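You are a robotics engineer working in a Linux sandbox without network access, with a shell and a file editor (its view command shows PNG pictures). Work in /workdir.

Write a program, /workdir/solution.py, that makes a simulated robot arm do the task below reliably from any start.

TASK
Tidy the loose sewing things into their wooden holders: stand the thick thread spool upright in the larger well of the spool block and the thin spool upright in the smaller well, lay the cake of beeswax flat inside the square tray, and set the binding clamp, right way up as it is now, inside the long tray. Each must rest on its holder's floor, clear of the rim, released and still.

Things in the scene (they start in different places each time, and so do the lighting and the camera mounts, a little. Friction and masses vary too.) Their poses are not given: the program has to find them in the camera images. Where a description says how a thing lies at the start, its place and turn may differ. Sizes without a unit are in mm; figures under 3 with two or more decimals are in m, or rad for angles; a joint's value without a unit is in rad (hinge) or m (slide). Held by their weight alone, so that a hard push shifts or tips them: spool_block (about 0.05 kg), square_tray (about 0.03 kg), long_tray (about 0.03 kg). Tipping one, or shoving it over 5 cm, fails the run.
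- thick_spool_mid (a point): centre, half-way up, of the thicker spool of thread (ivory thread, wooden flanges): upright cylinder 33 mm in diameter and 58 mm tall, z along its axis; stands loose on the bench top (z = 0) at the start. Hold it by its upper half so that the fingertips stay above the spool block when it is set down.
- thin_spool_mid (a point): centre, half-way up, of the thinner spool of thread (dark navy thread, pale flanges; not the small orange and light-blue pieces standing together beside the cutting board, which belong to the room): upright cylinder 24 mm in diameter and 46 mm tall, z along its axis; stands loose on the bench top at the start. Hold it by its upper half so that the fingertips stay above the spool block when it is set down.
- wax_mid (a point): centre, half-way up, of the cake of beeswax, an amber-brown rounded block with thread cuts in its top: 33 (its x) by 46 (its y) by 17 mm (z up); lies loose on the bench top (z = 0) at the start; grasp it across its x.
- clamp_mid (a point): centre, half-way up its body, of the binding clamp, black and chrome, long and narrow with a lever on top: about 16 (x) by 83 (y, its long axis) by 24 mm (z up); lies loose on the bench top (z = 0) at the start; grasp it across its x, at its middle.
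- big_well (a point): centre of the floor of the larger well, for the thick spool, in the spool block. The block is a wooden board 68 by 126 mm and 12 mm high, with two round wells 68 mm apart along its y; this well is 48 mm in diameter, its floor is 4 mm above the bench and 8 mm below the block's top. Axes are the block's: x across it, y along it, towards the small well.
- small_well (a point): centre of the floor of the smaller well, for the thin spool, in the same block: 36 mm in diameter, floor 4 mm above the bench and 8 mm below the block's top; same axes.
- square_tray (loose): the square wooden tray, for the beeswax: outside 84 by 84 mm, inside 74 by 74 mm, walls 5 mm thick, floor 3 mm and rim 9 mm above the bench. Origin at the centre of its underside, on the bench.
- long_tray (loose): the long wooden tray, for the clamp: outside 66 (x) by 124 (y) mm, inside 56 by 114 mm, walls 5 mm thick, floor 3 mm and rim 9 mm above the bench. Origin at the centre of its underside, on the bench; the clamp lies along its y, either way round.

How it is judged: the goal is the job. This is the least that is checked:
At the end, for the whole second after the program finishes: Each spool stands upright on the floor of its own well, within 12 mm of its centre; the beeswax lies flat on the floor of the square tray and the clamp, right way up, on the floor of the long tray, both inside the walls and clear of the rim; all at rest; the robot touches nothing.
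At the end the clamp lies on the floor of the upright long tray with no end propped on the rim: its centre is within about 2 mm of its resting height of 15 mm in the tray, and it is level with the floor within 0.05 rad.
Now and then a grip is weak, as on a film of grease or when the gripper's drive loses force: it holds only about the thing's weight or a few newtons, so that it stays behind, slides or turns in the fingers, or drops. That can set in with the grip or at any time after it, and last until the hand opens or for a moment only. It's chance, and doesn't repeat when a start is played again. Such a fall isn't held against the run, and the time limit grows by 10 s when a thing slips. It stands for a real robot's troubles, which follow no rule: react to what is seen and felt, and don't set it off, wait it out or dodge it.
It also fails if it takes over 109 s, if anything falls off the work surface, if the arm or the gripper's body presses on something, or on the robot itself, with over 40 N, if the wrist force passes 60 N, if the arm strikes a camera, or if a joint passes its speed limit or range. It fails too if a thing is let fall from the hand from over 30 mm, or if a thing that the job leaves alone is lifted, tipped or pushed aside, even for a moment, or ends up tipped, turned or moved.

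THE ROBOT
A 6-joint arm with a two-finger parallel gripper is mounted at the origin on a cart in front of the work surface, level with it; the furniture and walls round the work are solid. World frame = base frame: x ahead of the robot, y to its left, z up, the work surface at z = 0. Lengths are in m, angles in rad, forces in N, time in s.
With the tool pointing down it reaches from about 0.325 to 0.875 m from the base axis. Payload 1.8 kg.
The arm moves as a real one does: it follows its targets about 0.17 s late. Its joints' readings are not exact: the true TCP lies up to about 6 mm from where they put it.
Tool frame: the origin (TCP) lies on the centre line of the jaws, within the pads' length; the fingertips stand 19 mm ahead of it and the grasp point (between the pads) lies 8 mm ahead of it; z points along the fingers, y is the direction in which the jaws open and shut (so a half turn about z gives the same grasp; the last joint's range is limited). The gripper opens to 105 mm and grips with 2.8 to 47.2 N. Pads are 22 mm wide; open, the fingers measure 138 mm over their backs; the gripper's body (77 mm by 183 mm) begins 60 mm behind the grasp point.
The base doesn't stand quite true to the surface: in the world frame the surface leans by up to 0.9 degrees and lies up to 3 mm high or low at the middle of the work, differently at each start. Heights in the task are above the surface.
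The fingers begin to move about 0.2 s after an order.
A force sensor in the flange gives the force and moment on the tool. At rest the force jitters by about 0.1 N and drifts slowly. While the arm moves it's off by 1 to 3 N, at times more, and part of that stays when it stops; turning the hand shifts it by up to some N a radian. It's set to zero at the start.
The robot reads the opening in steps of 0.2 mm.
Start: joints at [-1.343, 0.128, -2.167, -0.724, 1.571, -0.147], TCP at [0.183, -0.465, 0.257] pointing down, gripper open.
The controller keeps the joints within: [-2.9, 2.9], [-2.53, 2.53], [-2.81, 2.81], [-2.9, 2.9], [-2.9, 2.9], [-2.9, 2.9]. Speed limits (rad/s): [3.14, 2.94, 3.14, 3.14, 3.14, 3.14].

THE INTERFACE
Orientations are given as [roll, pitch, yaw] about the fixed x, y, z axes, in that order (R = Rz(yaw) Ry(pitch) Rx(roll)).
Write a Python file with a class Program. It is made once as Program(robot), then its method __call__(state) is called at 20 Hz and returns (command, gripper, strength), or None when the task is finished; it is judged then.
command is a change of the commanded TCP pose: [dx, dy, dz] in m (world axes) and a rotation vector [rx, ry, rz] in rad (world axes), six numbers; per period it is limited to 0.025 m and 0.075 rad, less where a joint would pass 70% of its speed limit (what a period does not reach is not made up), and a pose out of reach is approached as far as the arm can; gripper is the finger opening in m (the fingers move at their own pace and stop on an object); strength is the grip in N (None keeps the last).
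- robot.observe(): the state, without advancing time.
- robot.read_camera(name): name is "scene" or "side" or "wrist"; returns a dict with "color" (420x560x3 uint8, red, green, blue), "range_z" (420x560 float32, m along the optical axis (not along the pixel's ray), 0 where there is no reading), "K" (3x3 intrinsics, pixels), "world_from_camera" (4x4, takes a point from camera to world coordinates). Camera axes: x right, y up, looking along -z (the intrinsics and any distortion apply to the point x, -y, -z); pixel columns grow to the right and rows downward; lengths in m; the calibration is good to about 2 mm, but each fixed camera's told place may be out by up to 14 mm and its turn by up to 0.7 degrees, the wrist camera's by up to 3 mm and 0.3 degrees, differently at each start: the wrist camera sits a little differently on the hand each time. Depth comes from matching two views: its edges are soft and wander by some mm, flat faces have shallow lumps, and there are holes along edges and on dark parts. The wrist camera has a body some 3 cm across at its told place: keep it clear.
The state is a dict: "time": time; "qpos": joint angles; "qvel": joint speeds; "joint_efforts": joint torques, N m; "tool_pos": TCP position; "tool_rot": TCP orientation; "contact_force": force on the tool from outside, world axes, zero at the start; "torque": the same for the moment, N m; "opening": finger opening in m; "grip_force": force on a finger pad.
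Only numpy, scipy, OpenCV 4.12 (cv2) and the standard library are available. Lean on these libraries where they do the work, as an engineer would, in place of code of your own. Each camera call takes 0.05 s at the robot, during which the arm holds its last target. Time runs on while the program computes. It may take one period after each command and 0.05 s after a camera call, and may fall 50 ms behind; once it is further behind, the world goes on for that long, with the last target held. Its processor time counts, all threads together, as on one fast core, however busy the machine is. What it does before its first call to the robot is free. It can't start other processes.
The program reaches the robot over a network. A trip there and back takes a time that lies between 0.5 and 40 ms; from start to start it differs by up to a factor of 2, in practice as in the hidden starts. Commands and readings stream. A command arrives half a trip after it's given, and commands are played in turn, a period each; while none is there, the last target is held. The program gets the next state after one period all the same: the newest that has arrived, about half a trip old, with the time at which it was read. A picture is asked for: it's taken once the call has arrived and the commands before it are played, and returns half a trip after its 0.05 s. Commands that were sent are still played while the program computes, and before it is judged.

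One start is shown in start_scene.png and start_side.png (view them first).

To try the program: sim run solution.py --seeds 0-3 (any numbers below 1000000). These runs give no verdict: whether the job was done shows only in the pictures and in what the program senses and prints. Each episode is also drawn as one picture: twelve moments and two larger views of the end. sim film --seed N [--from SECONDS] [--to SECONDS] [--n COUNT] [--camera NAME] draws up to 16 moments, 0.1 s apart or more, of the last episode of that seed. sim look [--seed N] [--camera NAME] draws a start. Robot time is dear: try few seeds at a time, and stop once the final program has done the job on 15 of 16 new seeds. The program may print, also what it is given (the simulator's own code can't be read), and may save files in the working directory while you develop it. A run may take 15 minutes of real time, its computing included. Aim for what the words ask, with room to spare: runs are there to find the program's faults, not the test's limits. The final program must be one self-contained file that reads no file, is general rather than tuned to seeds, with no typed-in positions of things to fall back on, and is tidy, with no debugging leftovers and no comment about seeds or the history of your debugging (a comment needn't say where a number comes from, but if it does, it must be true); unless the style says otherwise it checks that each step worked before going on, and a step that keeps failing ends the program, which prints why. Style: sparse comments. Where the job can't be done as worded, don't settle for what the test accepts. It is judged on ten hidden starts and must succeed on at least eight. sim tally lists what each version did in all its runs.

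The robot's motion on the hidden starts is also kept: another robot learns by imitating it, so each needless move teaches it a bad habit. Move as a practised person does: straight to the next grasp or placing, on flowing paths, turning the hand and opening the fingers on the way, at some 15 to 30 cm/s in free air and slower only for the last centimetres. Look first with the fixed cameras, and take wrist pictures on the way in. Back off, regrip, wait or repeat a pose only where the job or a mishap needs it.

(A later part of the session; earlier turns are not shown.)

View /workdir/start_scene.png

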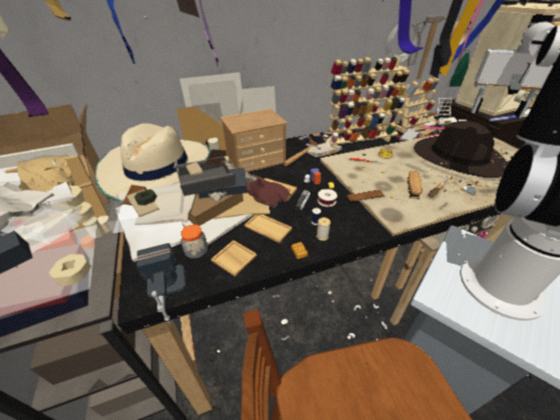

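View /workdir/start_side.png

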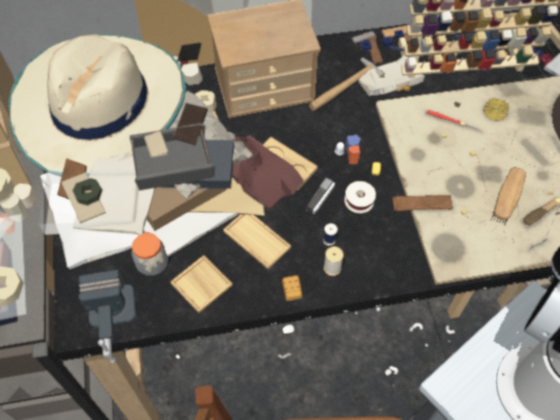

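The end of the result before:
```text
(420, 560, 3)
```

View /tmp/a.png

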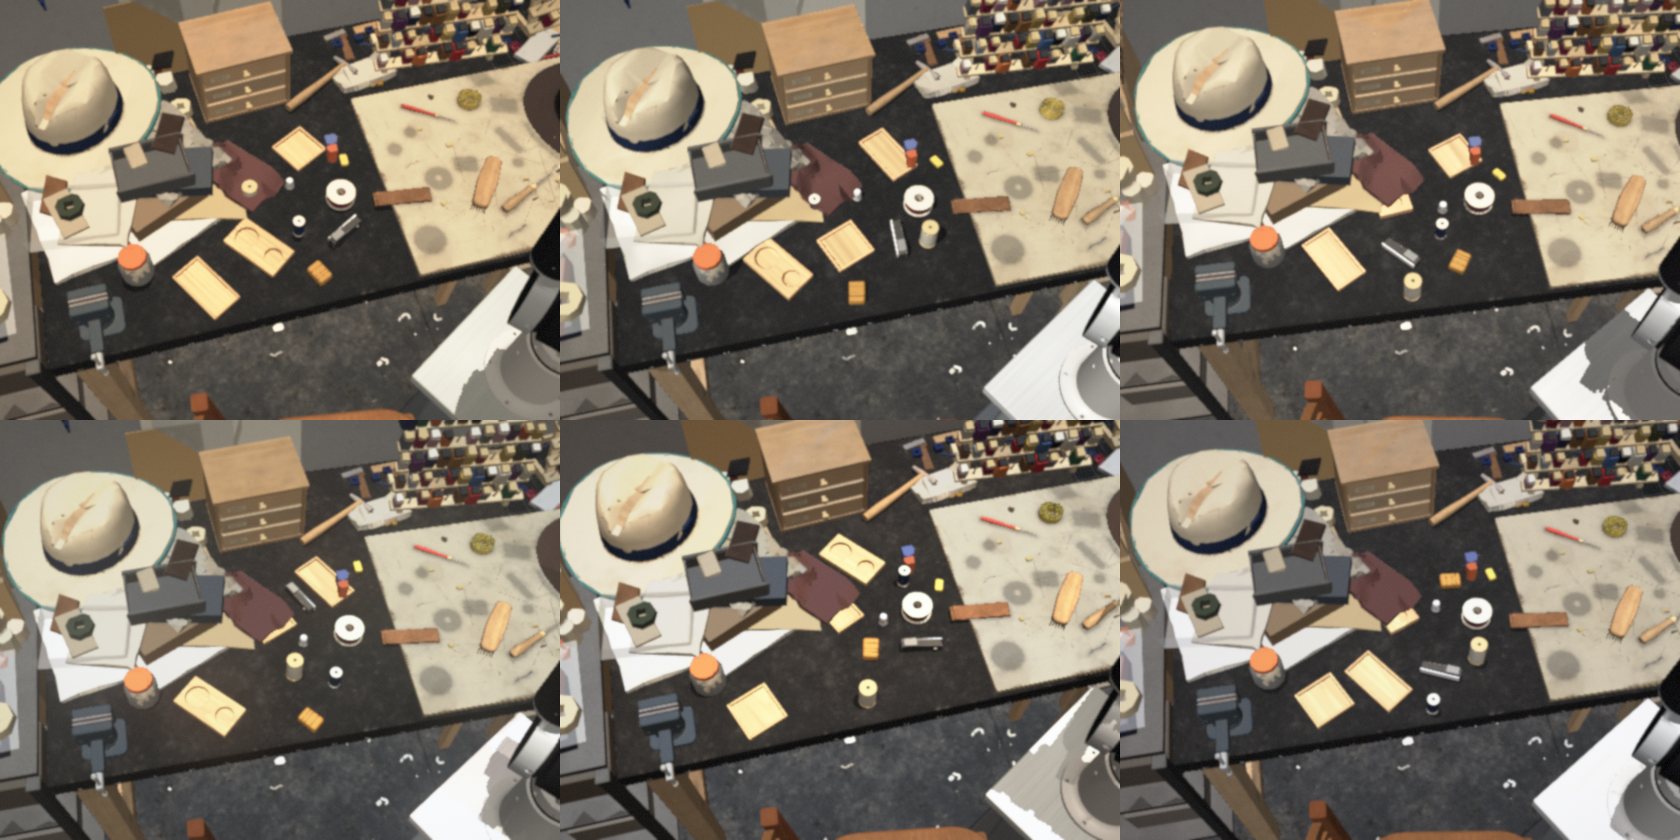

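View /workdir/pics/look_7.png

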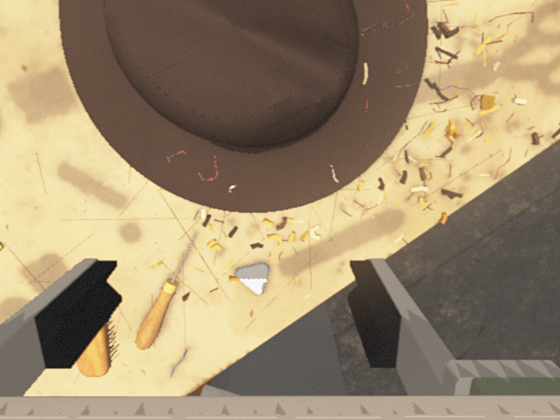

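```bash
cd /workdir; mv data/start0_*.pkl data/start0.pkl; cat > dev/u.py <<'E'
import numpy as np, cv2, pickle
def cloud(c):
    K=c['K'];z=c['range_z'];T=c['world_from_camera']
    v,u=np.mgrid[:420,:560]
    p=np.stack([(u-K[0,2])/K[0,0]*z,-(v-K[1,2])/K[1,1]*z,-z],-1)
    return p@T[:3,:3].T+T[:3,3], z>0
def ortho(c,res=.002,x0=.2,x1=1.,y0=-.4,y1=.6,zmax=.15):
    P,ok=cloud(c);P=P[ok];col=c['color'][ok]
    H=int((x1-x0)/res);W=int((y1-y0)/res)
    i=((x1-P[:,0])/res).astype(int);j=((y1-P[:,1])/res).astype(int)
    m=(i>=0)&(i<H)&(j>=0)&(j<W)&(P[:,2]>-.03)
    o=np.argsort(P[m,2]);i=i[m][o];j=j[m][o]
    C=np.zeros((H,W,3),np.uint8);Z=np.zeros((H,W,3),np.uint8)
    C[i,j]=col[m][o][:,::-1]
    Z[i,j]=cv2.applyColorMap((np.clip((P[m,2][o]+.01)/zmax,0,1)*255).astype(np.uint8)[:,None],cv2.COLORMAP_TURBO)[:,0]
    for im in (C,Z):
        for x in np.arange(np.ceil(x0*10),x1*10)/10:
            r=int((x1-x)/res);cv2.line(im,(0,r),(8,r),(255,255,255));cv2.putText(im,'%.1f'%x,(10,r),0,.35,(255,255,255))
        for y in np.arange(np.ceil(y0*10),y1*10)/10:
            r=int((y1-y)/res);cv2.line(im,(r,0),(r,8),(255,255,255));cv2.putText(im,'%.1f'%y,(r,20),0,.35,(255,255,255))
    return C,Z
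E
cd dev; python3 -c "
from u import *
d=pickle.load(open('../data/start0.pkl','rb'))
cv2.imwrite('/tmp/a.png',cv2.resize(np.vstack([np.hstack(ortho(d[k],res=.0022)) for k in ('side','scene')]),None,fx=2,fy=2,interpolation=0))
o=[]
for k in ('side','scene','wrist'):
  P,ok=cloud(d[k]);z=cv2.applyColorMap((np.clip((P[...,2]+.02)/.1,0,1)*255).astype(np.uint8),cv2.COLORMAP_TURBO);z[~ok]=0;o.append(np.vstack([d[k]['color'][...,::-1],z]))
cv2.imwrite('/tmp/b.png',np.hstack(o))
"
```

View /tmp/a.png

View /tmp/b.png

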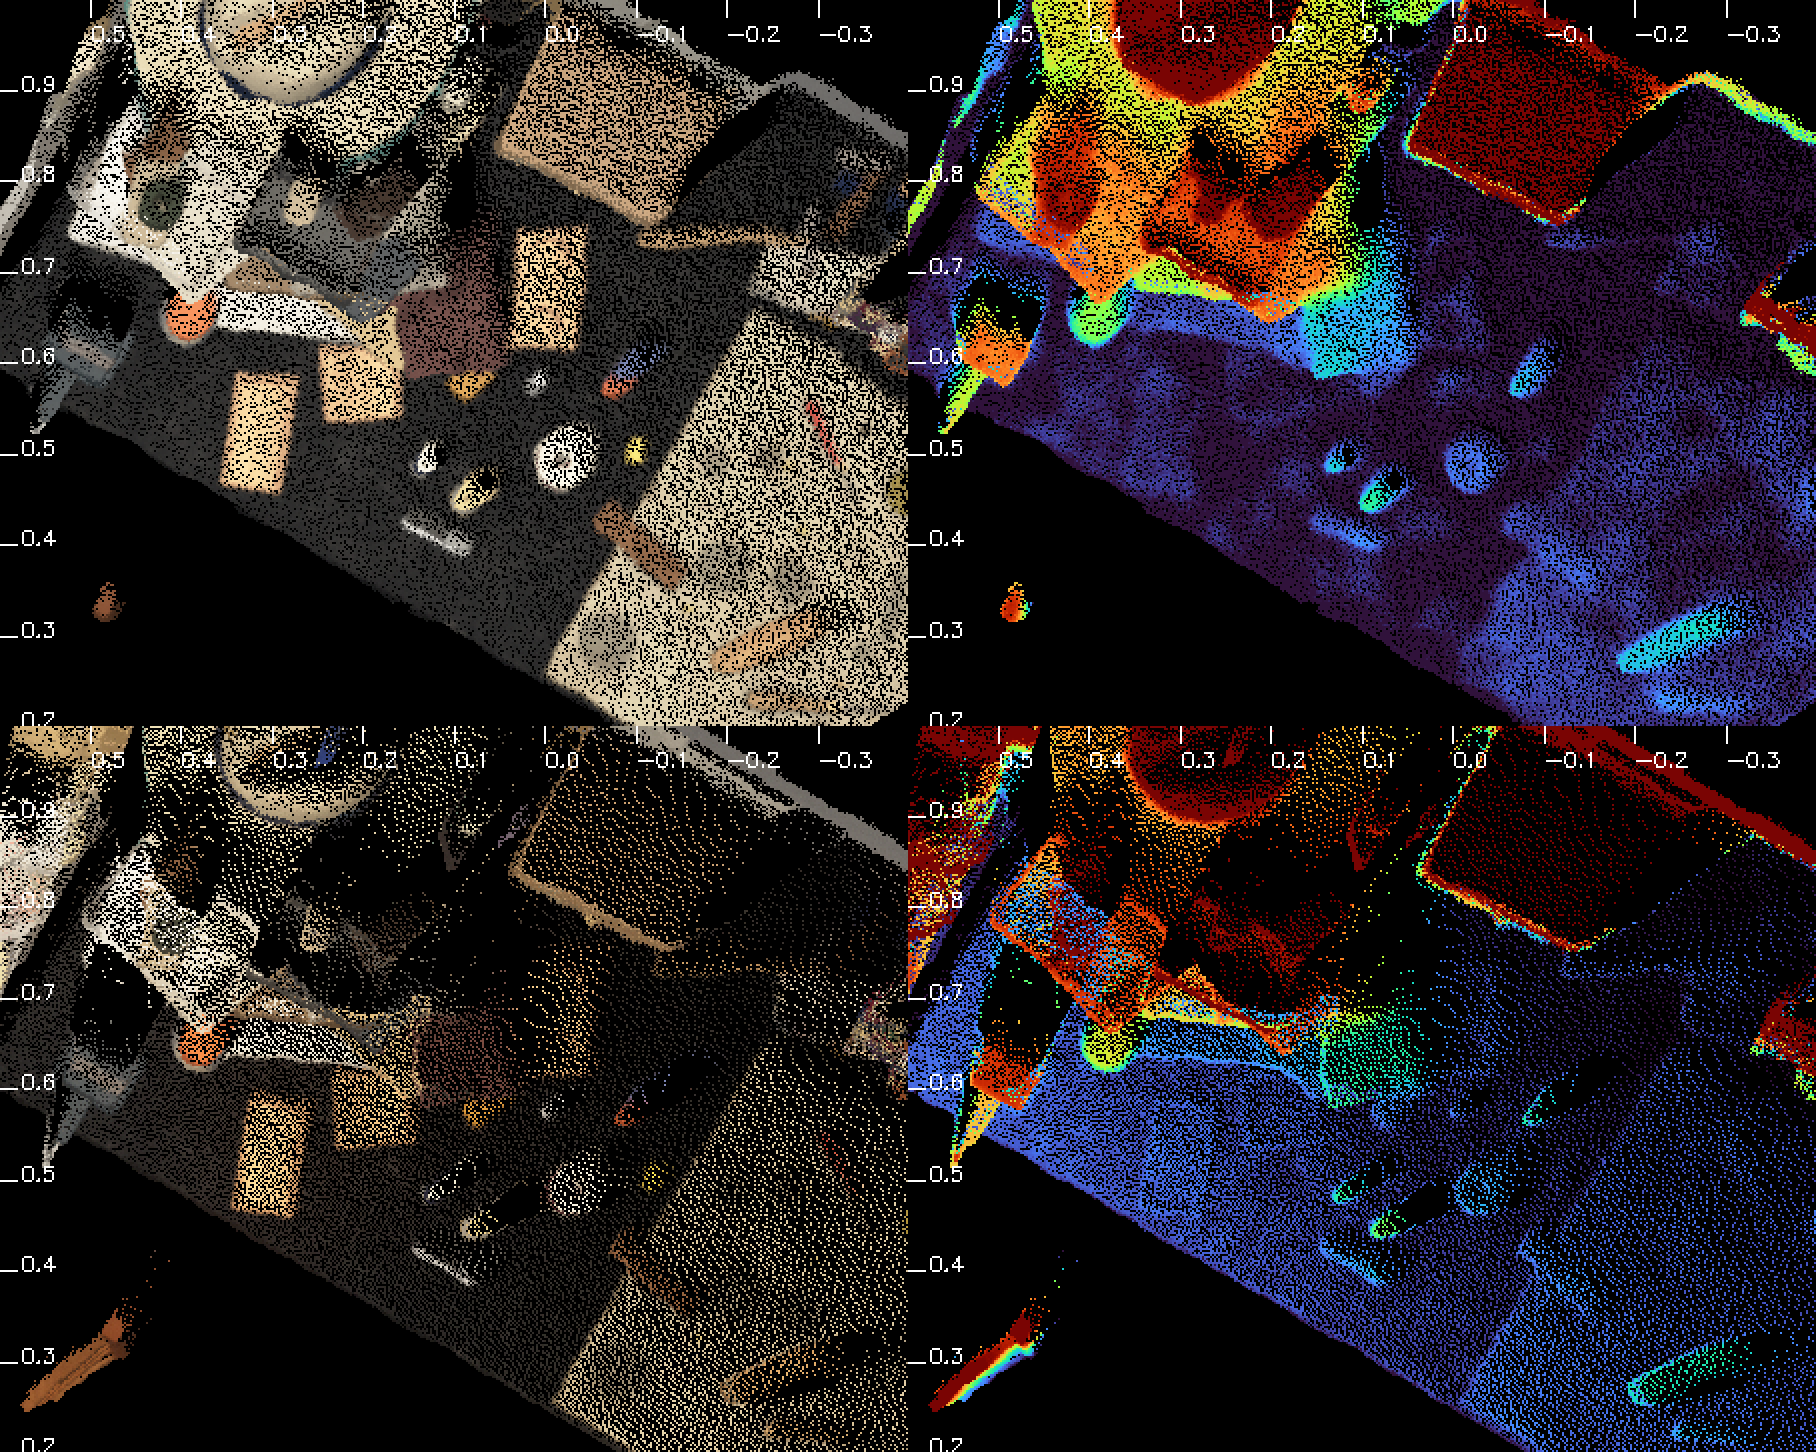

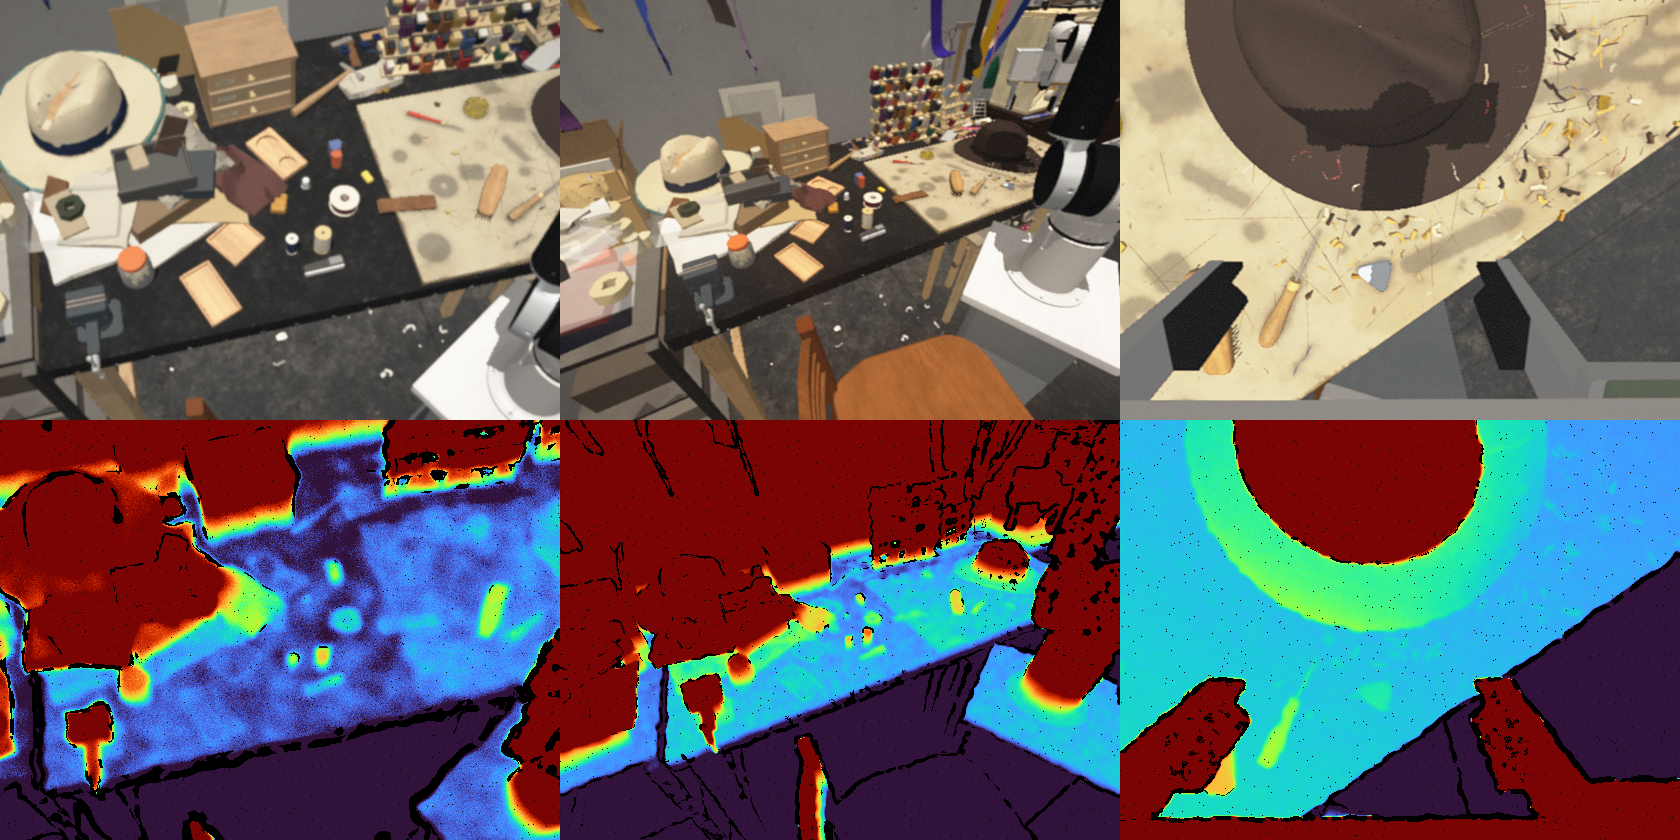

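```bash
cd /workdir; rm pics/*; time (for s in $(seq 7 36); do sim look --seed $s --camera side; done) | tail -3; python3 -c "
import cv2,numpy as np,glob,re
f=sorted(glob.glob('pics/look_*.png'),key=lambda s:int(re.findall(r'\d+',s)[0]))
im=[cv2.resize(cv2.imread(x)[100:340,130:410],None,fx=1.4,fy=1.4,interpolation=cv2.INTER_CUBIC) for x in f]
for i,x in enumerate(im): cv2.putText(x,str(i+7),(5,25),0,.8,(0,255,0),2)
for k in range(2):
  cv2.imwrite('/tmp/%s.png'%'ab'[k],np.vstack([np.hstack(im[15*k+5*r:15*k+5*r+5]) for r in range(3)]))"
```

View /tmp/a.png

View /tmp/b.png

```text
picture: /workdir/pics/look_35.png
picture: /workdir/pics/look_36.png
picture: /workdir/pics/look_37.png

real	1m10.902s
user	0m0.875s
sys	0m0.168s
```

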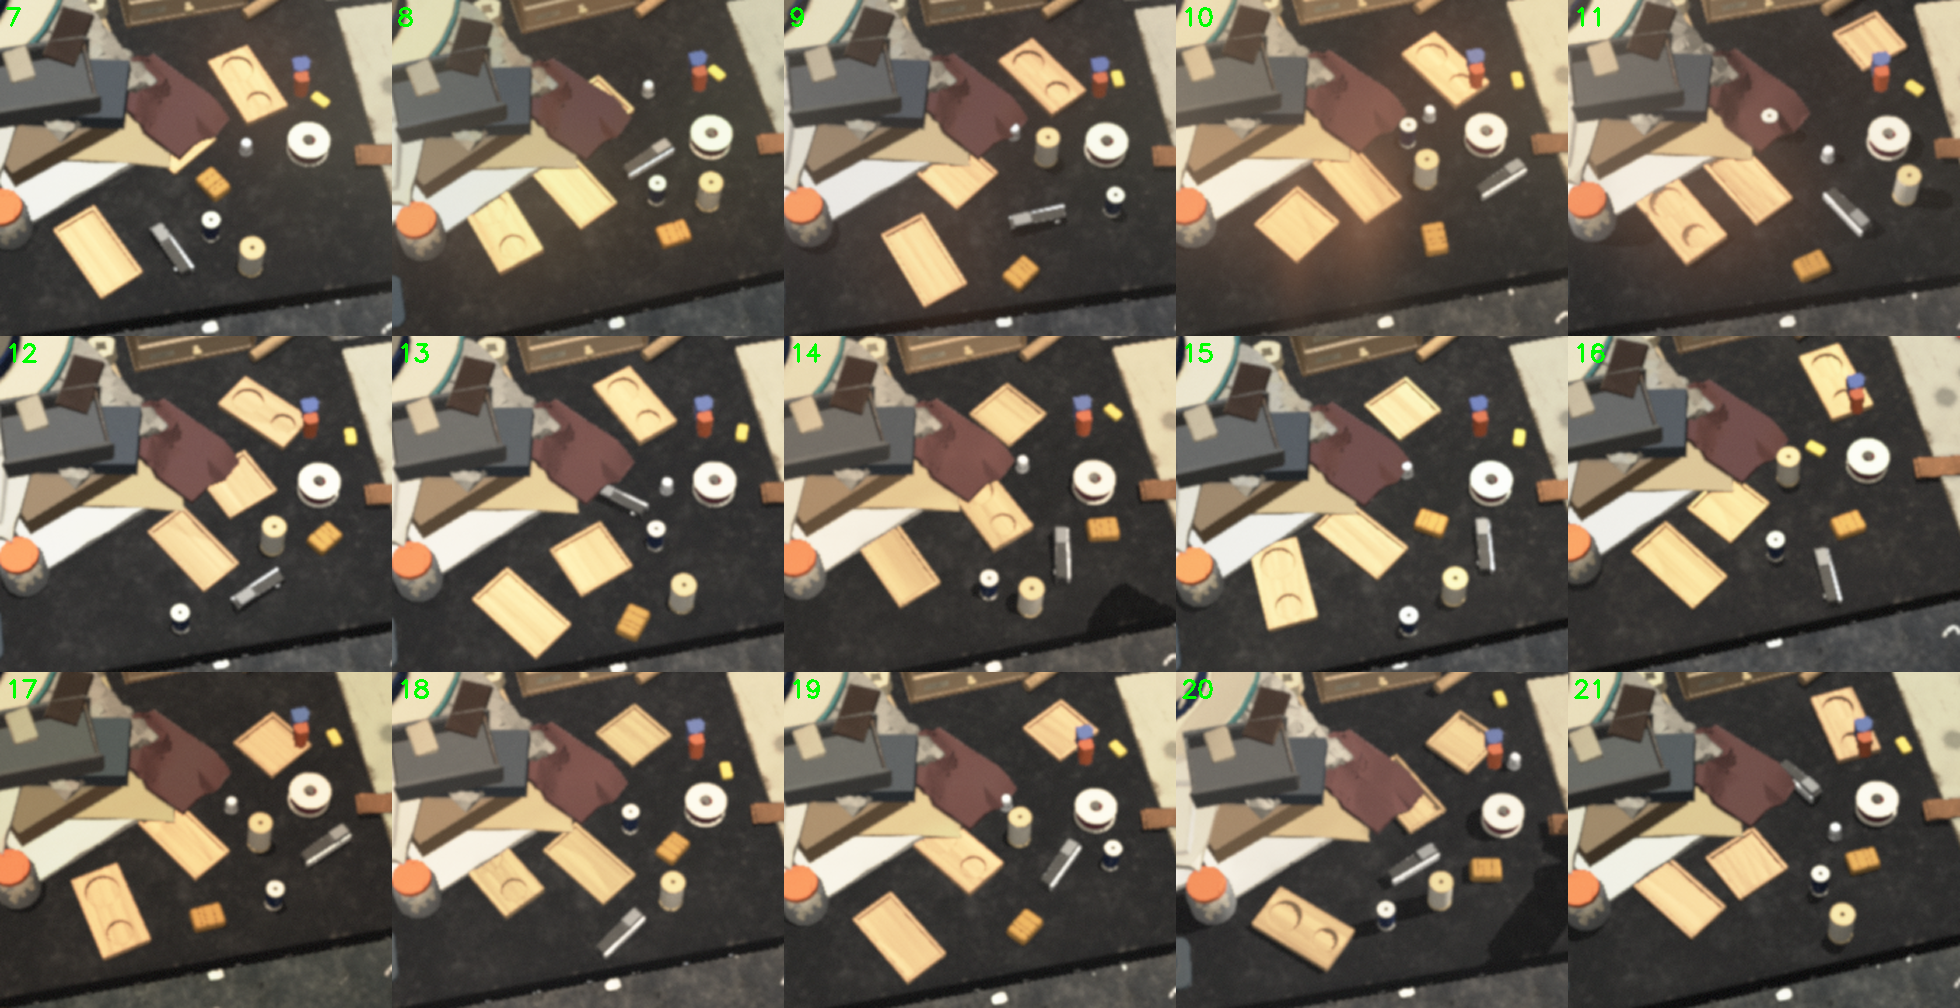

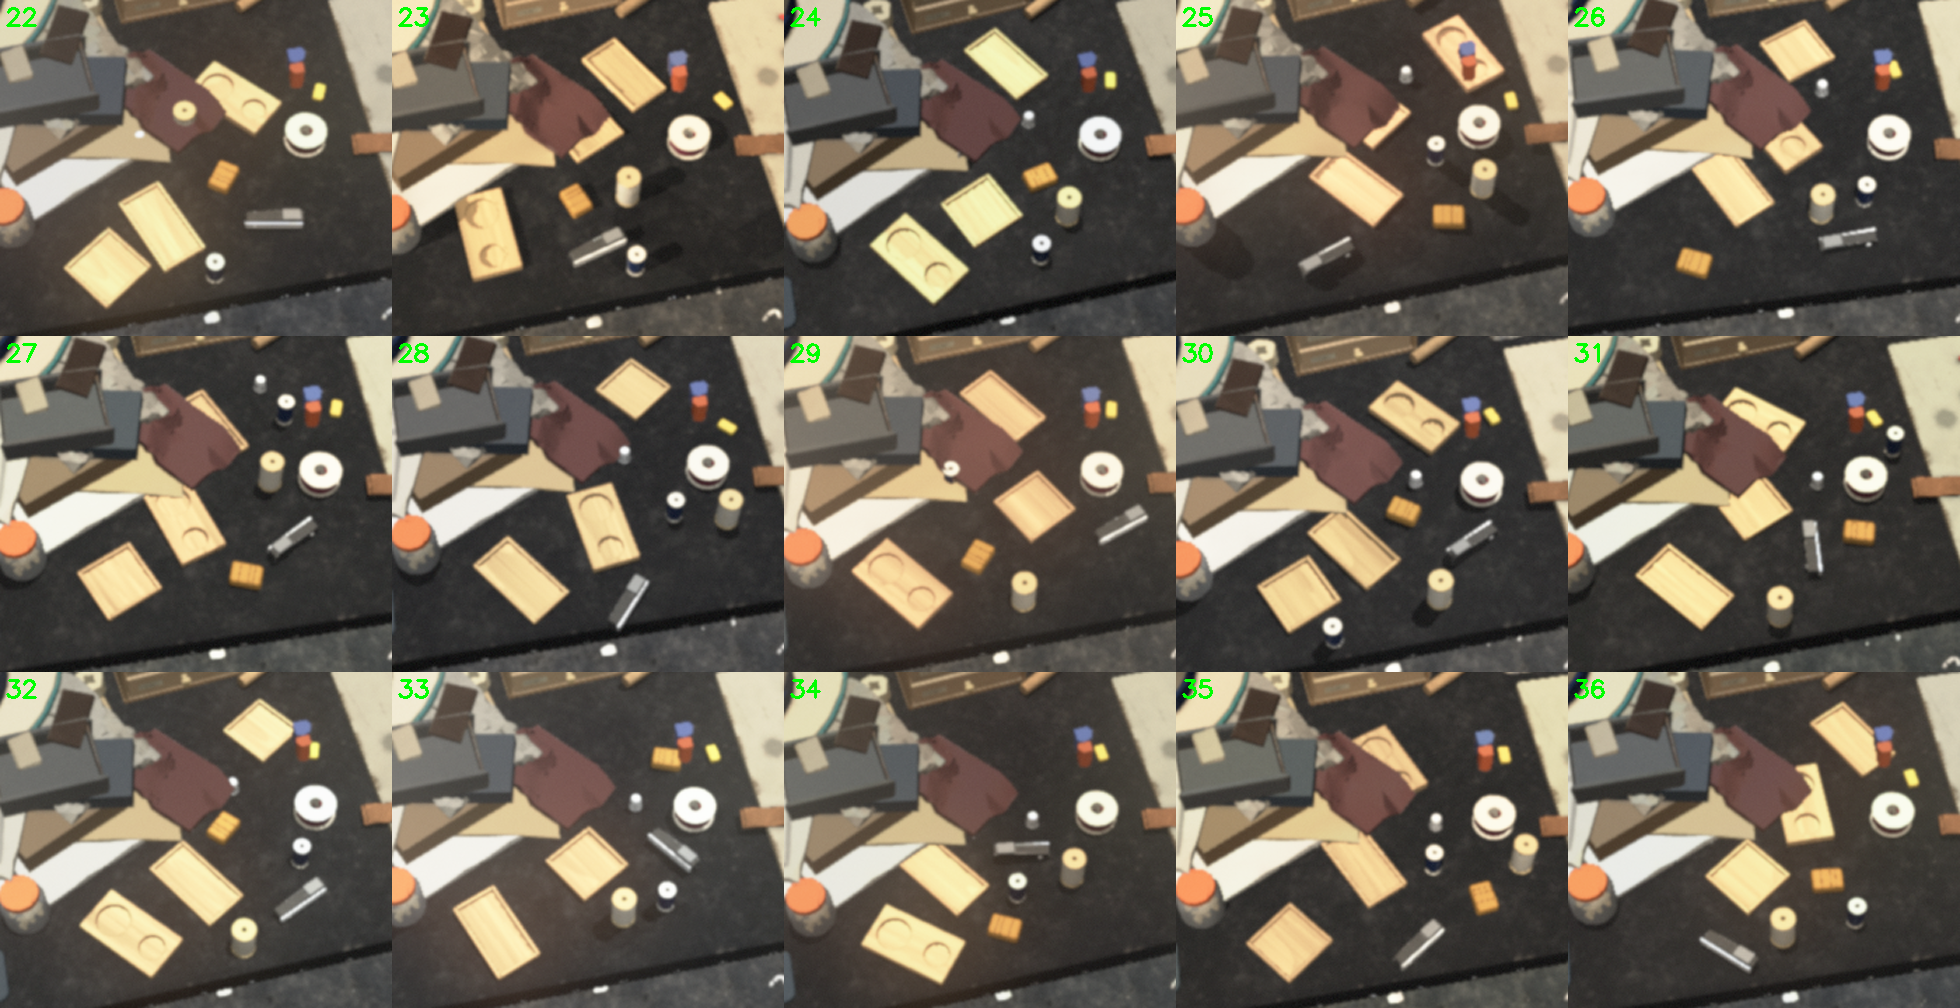

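```bash
cd /workdir; cat > dev/survey.py <<'E'
import numpy as np, pickle, os, time
from scipy.spatial.transform import Rotation as Rot
def down(yaw,tilt=0,az=0):
    R=Rot.from_euler('xyz',[np.pi,0,yaw])
    return Rot.from_rotvec(tilt*np.array([np.sin(az),-np.cos(az),0]))*R
class Program:
    def __init__(s, robot):
        s.r=robot; s.g=None; s.pics=[]; s.log=[]; s.open=.105
    def pic(s,name,tag):
        c=s.r.read_camera(name); c['tag']=tag; c['name']=name; c['st']=s.r.observe(); s.pics.append(c)
    def go(s,p,R,T,shots=()):
        p0=s.p.copy();R0=s.R;w=(R*R0.inv()).as_rotvec();n=int(T*20)
        for i in range(1,n+1):
            u=i/n;u=u*u*(3-2*u)
            pp=p0+(np.array(p)-p0)*u;RR=Rot.from_rotvec(w*u)*R0
            c=np.r_[pp-s.p,(RR*s.R.inv()).as_rotvec()];s.p=pp;s.R=RR
            yield c,s.open,None
            if i in shots: s.pic('wrist','mov')
    def wait(s,T):
        for i in range(int(T*20)): yield np.zeros(6),s.open,None
    def look(s,p,R,T,tag,shots=()):
        yield from s.go(p,R,T,shots); yield from s.wait(.5); s.pic('wrist',tag)
        print(tag,np.round(s.st['qpos'],2),np.round(s.st['tool_pos']-p,4),np.round(s.st['contact_force'],1))
    def main(s):
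        s.p=s.st['tool_pos'].copy();s.R=Rot.from_euler('xyz',s.st['tool_rot'])
        s.pic('scene','s');s.pic('side','s');s.pic('wrist','s')
        yield from s.look([.52,.08,.24],down(0),2.6,'top',(36,42,47))
        yield from s.look([.58,-.03,.15],down(-1.57,.35,1.57),1.8,'right')
        yield from s.look([.50,.06,.14],down(-2.6,.3,.4),1.5,'front20')
        yield from s.look([.52,.07,.09],down(-2.6,.65,.4),1.,'front37')
        yield from s.look([.55,.08,.085],down(-2.6,.9,.4),1.,'front50')
        pickle.dump((s.pics,s.log),open('/workdir/data/survey_%d_%d.pkl'%(time.time(),os.getpid()),'wb'))
    def __call__(s, st):
        s.st=st
        if s.g is None: s.g=s.main()
        c=next(s.g,None); s.log.append((st,s.p.copy(),s.R.as_matrix()))
        return c
E
sim run dev/survey.py --seeds 33; ls data pics | head -20
```

```text
seed 33: ran (12.39 s)
  peaks (forces smoothed over 0.04 s; joint_speed as a share of its limit): {'wrist_N': 1.11, 'joint_speed': 0.4}
  printed:
    top [ 0.01  0.22 -2.12 -0.77  1.57  0.01] [ 0.0001 -0.0006  0.0014] [-0.8 -1.7  0. ]
    right [-0.29  0.52 -2.01 -0.85  1.9   1.26] [-0.0001  0.      0.0007] [ 0.1 -0.9  0.2]
    front20 [-0.08  0.62 -2.47 -1.79  1.71  2.54] [ 0.0009 -0.0012  0.0016] [ 1.1 -0.6  0.2]
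    front37 [-0.12  1.17 -2.38 -2.56  1.88  2.57] [-0.0003  0.0001  0.0012] [-0.7 -0.8 -0.3]
    front50 [-0.13  1.37 -2.16 -2.78  1.98  2.65] [ 0.0002 -0.0005  0.0013] [-1.4 -1.  -0.9]
seed 33 drawn, picture: /workdir/pics/film_2_33.png
1 run
data:
start0.pkl
survey_1799224251_1352.pkl

pics:
film_2_33.png
look_10.png
look_11.png
look_12.png
look_13.png
look_14.png
look_15.png
look_16.png
look_17.png
look_18.png
look_19.png
look_20.png
look_21.png
look_22.png
look_23.png
```

```bash
cd /workdir; mv data/survey_*.pkl data/sv33.pkl; cat >> dev/u.py <<'E'
def zim(c,lo=-.01,hi=.07):
    P,ok=cloud(c);z=cv2.applyColorMap((np.clip((P[...,2]-lo)/(hi-lo),0,1)*255).astype(np.uint8),cv2.COLORMAP_TURBO);z[~ok]=0;return z
def sheet(ps,f,n=3):
    im=[np.vstack([p['color'][...,::-1],zim(p)]) for p in ps]
    while len(im)%n: im.append(im[0]*0)
    cv2.imwrite(f,np.vstack([np.hstack(im[i:i+n]) for i in range(0,len(im),n)]))
E
cd dev; python3 -c "
from u import *
p,l=pickle.load(open('../data/sv33.pkl','rb'))
sheet([p[0],p[3],p[4],p[5],p[6],p[7]],'/tmp/a.png');sheet(p[8:],'/tmp/b.png')"
```

View /tmp/a.png

View /tmp/b.png

View /workdir/pics/film_2_33.png

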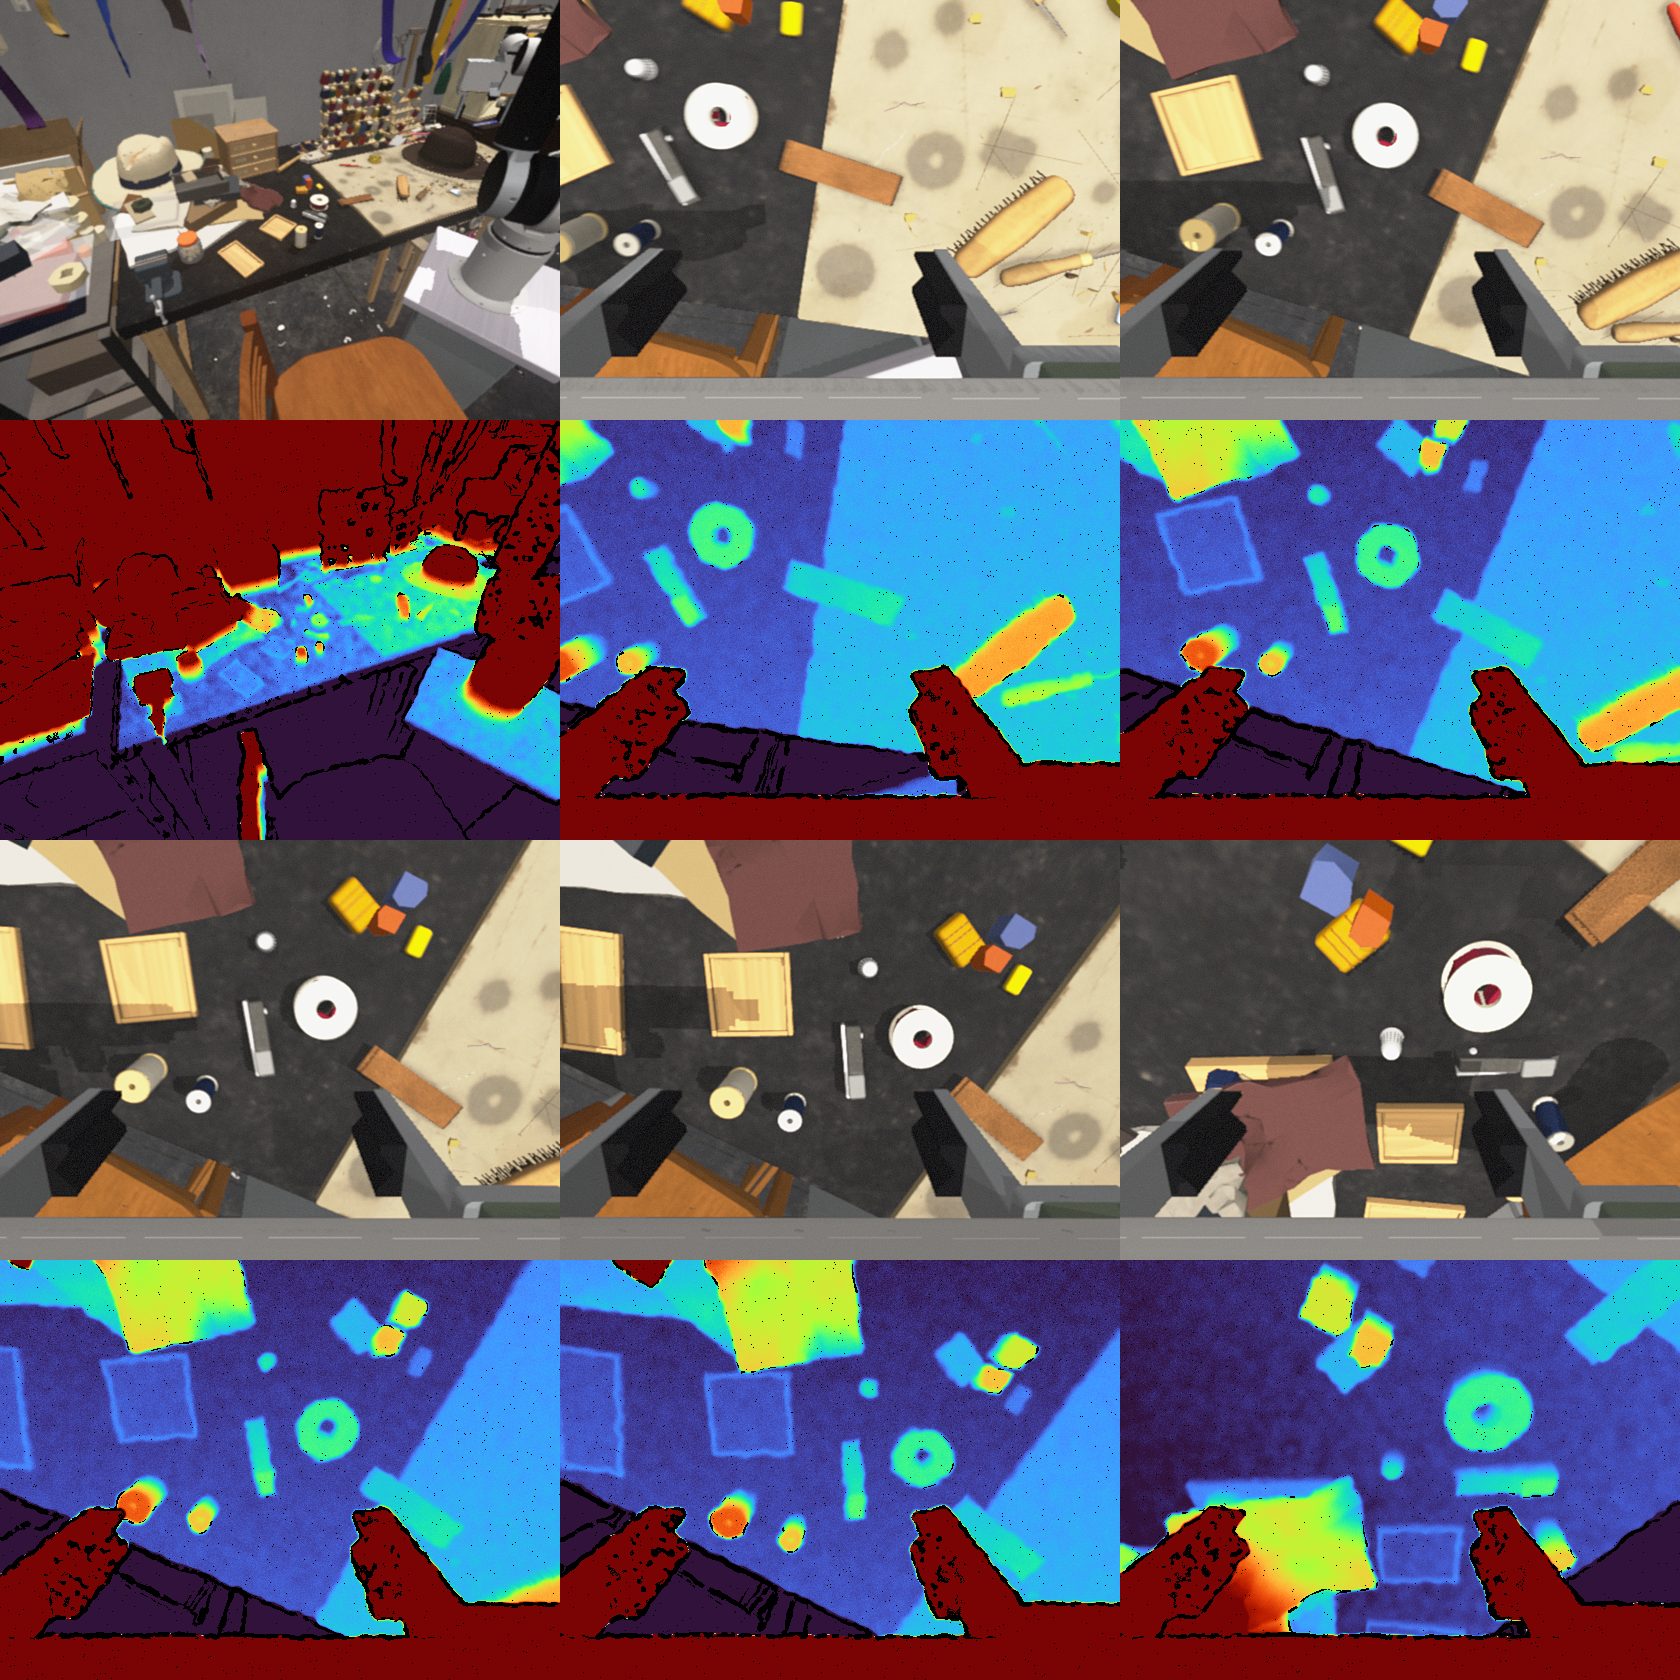

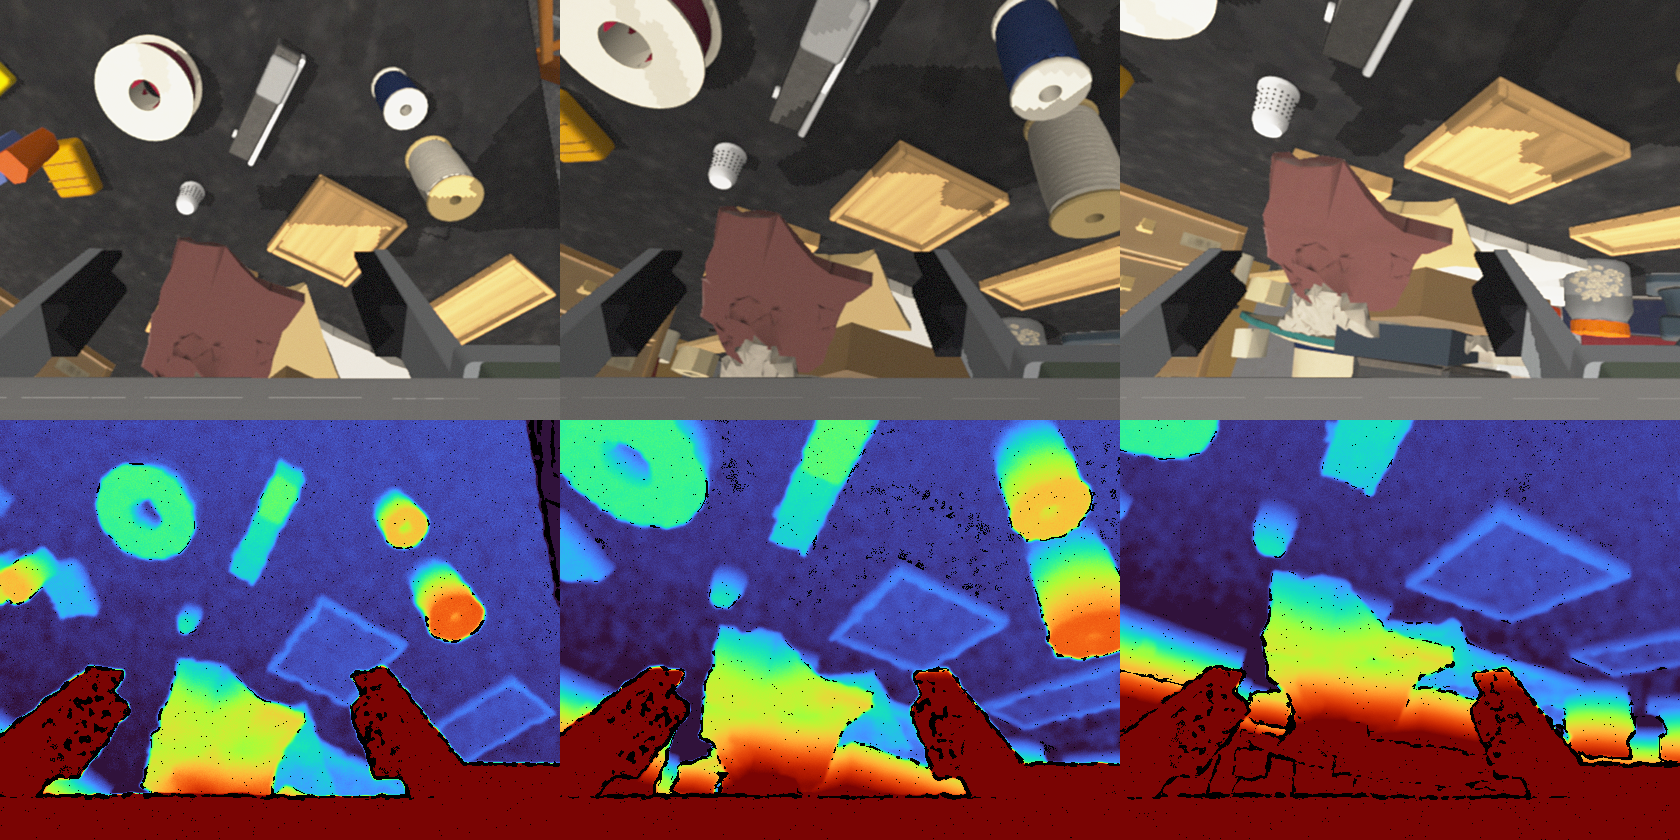

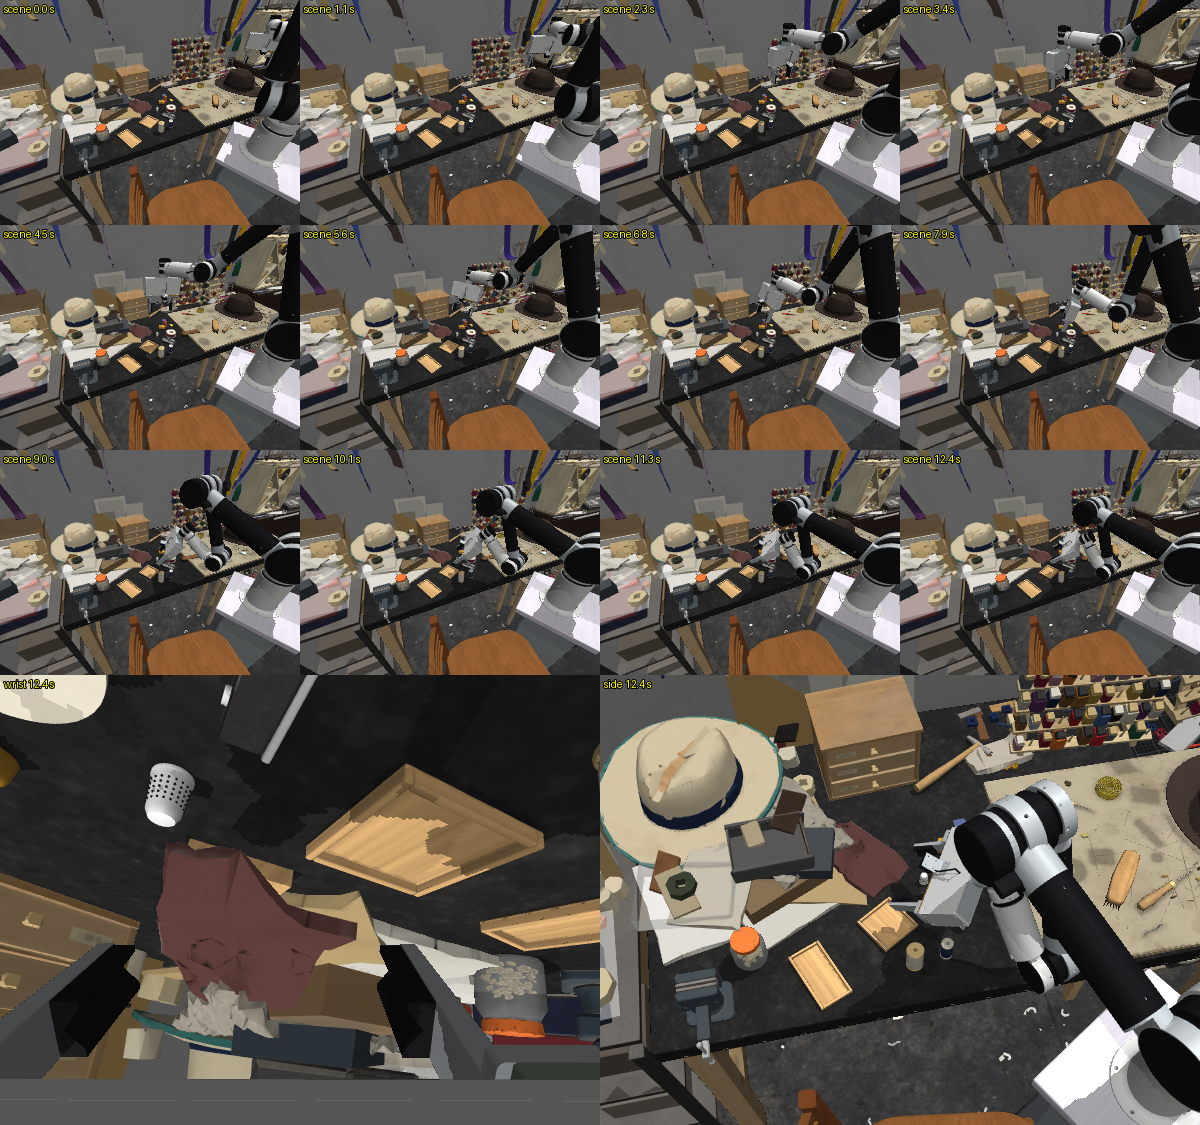

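```bash
cd /workdir; python3 - <<'E'
s=open('dev/survey.py').read()
a=s.index("        yield from s.look([.52,.08,.24]");b=s.index("        pickle.dump")
open('dev/survey2.py','w').write(s[:a]+'''        yield from s.look([.52,-.04,.24],down(-1.7),2.2,'A',(30,36))
        yield from s.look([.60,-.06,.10],down(-1.7,.55,1.44),1.2,'B',(14,))
        s.open=.05
        yield from s.look([.50,.10,.12],down(-2.7,.33,.3),1.4,'C',(16,))
        yield from s.look([.53,.24,.17],down(-1.57),1.2,'D')
'''+s[b:])
open('dev/probe.py','w').write(s[:a]+'''        s.open=0
        for name,(x,y),z0,z1 in [('cloth',(.63,.11),.09,.03),('cloth far',(.70,.12),.12,.04),('bluebox',(.69,.19),.19,.10),('greybox',(.72,.28),.2,.11),('paper',(.645,.28),.16,.10)]:
            yield from s.go([x,y,z0+.03],down(-1.57),3 if name=='cloth' else 1.2)
            yield from s.go([x,y,z0],down(-1.57),.4)
            yield from s.wait(.4)
            f0=s.st['contact_force'].copy();F=[]
            while s.p[2]>z1 and np.linalg.norm(s.st['contact_force']-f0)<4:
                s.p[2]-=.0012;F.append(s.st['contact_force'][2]-f0[2]); yield np.array([0,0,-.0012,0,0,0]),0,None
            print(name,'tip z',s.st['tool_pos'][2]-.019,s.st['contact_force']-f0,np.std(F),np.max(np.abs(F)))
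            if name=='cloth': s.pic('wrist','closed')
            yield from s.go([x,y,.19],down(-1.57),.7)
'''+s[b:].replace('survey_','probe_'))
E
sim run dev/probe.py --seeds 13; for s in 3 8 24 28 34 11; do sim run dev/survey2.py --seeds $s | grep -v picture; mv data/survey_*.pkl data/sv$s.pkl; done
```

```text
seed 13: ran (24.75 s)
  peaks (forces smoothed over 0.04 s; joint_speed as a share of its limit): {'wrist_N': 45.75, 'joint_speed': 0.33}
  printed:
    cloth tip z 0.023044193862960794 [-1.24238068 -0.55939623  5.05740333] 0.5654159734357974 3.1107644535134056
    cloth far tip z 0.10313027734543688 [ 2.67501226 -0.90390295  3.19030657] 1.2481309416366737 3.2752588225516632
    bluebox tip z 0.1454156873180891 [-5.29416609 -1.47843057  7.71123747] 0.5656046621126606 2.458801541056195
    greybox tip z 0.14757701802600595 [-3.57930184 -1.35925774  7.08040736] 0.2570335837436224 0.8618550667773823
    paper tip z 0.0858777154218742 [0.49596972 0.69696291 0.15111644] 0.277143521456406 1.0786822360722368
seed 13 drawn, picture: /workdir/pics/film_3_13.png
1 run
seed 3: ran (9.99 s)
  peaks (forces smoothed over 0.04 s; joint_speed as a share of its limit): {'wrist_N': 1.25, 'joint_speed': 0.49}
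  printed:
    A [-0.22  0.21 -2.13 -0.77  1.57  1.48] [-0.     -0.0008  0.0014] [ 0.3 -1.3 -0.5]
    B [-0.39  0.68 -1.96 -0.92  2.1   1.27] [ 0.0007 -0.0004  0.0017] [ 0.  -0.3 -0. ]
    C [ 0.01  0.75 -2.46 -1.95  1.66  2.73] [ 0.0006 -0.0015  0.0001] [-0.2 -2.3 -0. ]
    D [ 0.3   0.48 -2.02 -0.93  1.57  1.87] [-0.0004 -0.001   0.0002] [ 0.1 -0.2 -1.2]
1 run
seed 8: ran (9.98 s)
  peaks (forces smoothed over 0.04 s; joint_speed as a share of its limit): {'wrist_N': 1.25, 'joint_speed': 0.49}
  printed:
    A [-0.22  0.21 -2.13 -0.77  1.57  1.48] [ 0.     -0.0008  0.0014] [-2.   2.   0.1]
    B [-0.39  0.68 -1.96 -0.92  2.1   1.27] [ 0.0007 -0.0004  0.0017] [-1.8  2.5 -2.2]
    C [ 0.01  0.75 -2.46 -1.95  1.66  2.73] [ 0.0006 -0.0015  0.0001] [-1.8  7.7 -1.6]
    D [ 0.3   0.48 -2.02 -0.93  1.57  1.87] [-0.0003 -0.001   0.0002] [-1.6  2.1  0.2]
1 run
seed 24: ran (10.01 s)
  peaks (forces smoothed over 0.04 s; joint_speed as a share of its limit): {'wrist_N': 1.24, 'joint_speed': 0.49}
  printed:
    A [-0.22  0.21 -2.13 -0.77  1.57  1.48] [ 0.     -0.0008  0.0014] [ 0.   1.2 -0.1]
    B [-0.39  0.68 -1.96 -0.92  2.1   1.27] [ 0.0007 -0.0004  0.0017] [-0.1  0.5  0.3]
    C [ 0.01  0.75 -2.46 -1.95  1.66  2.73] [ 0.0006 -0.0015  0.0001] [1.9 1.5 0. ]
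    D [ 0.3   0.48 -2.02 -0.93  1.57  1.87] [-0.0003 -0.001   0.0002] [ 0.3  0.8 -0.1]
1 run
seed 28: ran (10.01 s)
  peaks (forces smoothed over 0.04 s; joint_speed as a share of its limit): {'wrist_N': 1.24, 'joint_speed': 0.49}
  printed:
    A [-0.22  0.21 -2.13 -0.77  1.57  1.48] [ 0.     -0.0008  0.0014] [-1.  -0.6  0.4]
    B [-0.39  0.68 -1.96 -0.92  2.1   1.27] [ 0.0007 -0.0003  0.0017] [-0.5 -2.1 -0.6]
    C [ 0.01  0.75 -2.46 -1.95  1.66  2.73] [ 0.0006 -0.0015  0.    ] [-2.5 -0.5 -0.6]
    D [ 0.3   0.48 -2.02 -0.93  1.57  1.87] [-0.0003 -0.001   0.0002] [-0.4 -0.2  0.2]
1 run
seed 34: ran (10.01 s)
  peaks (forces smoothed over 0.04 s; joint_speed as a share of its limit): {'wrist_N': 1.24, 'joint_speed': 0.49}
  printed:
    A [-0.22  0.21 -2.13 -0.77  1.57  1.48] [-0.0001 -0.0008  0.0013] [-0.4  0.3  0.2]
    B [-0.39  0.68 -1.96 -0.92  2.1   1.27] [ 0.0007 -0.0004  0.0017] [ 0.2  2.7 -0.1]
    C [ 0.01  0.75 -2.46 -1.95  1.66  2.73] [ 0.0006 -0.0015  0.    ] [1.9 1.1 0. ]
    D [ 0.3   0.48 -2.02 -0.93  1.57  1.87] [-0.0003 -0.001   0.0002] [-0.   0.3 -0.7]
1 run
seed 11: ran (10.01 s)
  peaks (forces smoothed over 0.04 s; joint_speed as a share of its limit): {'wrist_N': 1.24, 'joint_speed': 0.49}
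  printed:
    A [-0.22  0.21 -2.13 -0.77  1.57  1.48] [-0.     -0.0008  0.0015] [-1.   0.4  0.2]
    B [-0.39  0.68 -1.96 -0.92  2.1   1.27] [ 0.0007 -0.0003  0.0017] [-1.2 -1.7 -1.5]
    C [ 0.01  0.75 -2.46 -1.95  1.66  2.73] [ 0.0006 -0.0016  0.0001] [-3.2  2.  -0.9]
    D [ 0.3   0.48 -2.02 -0.93  1.57  1.87] [-0.0004 -0.001   0.0002] [-1.1  0.1 -0.4]
1 run
```

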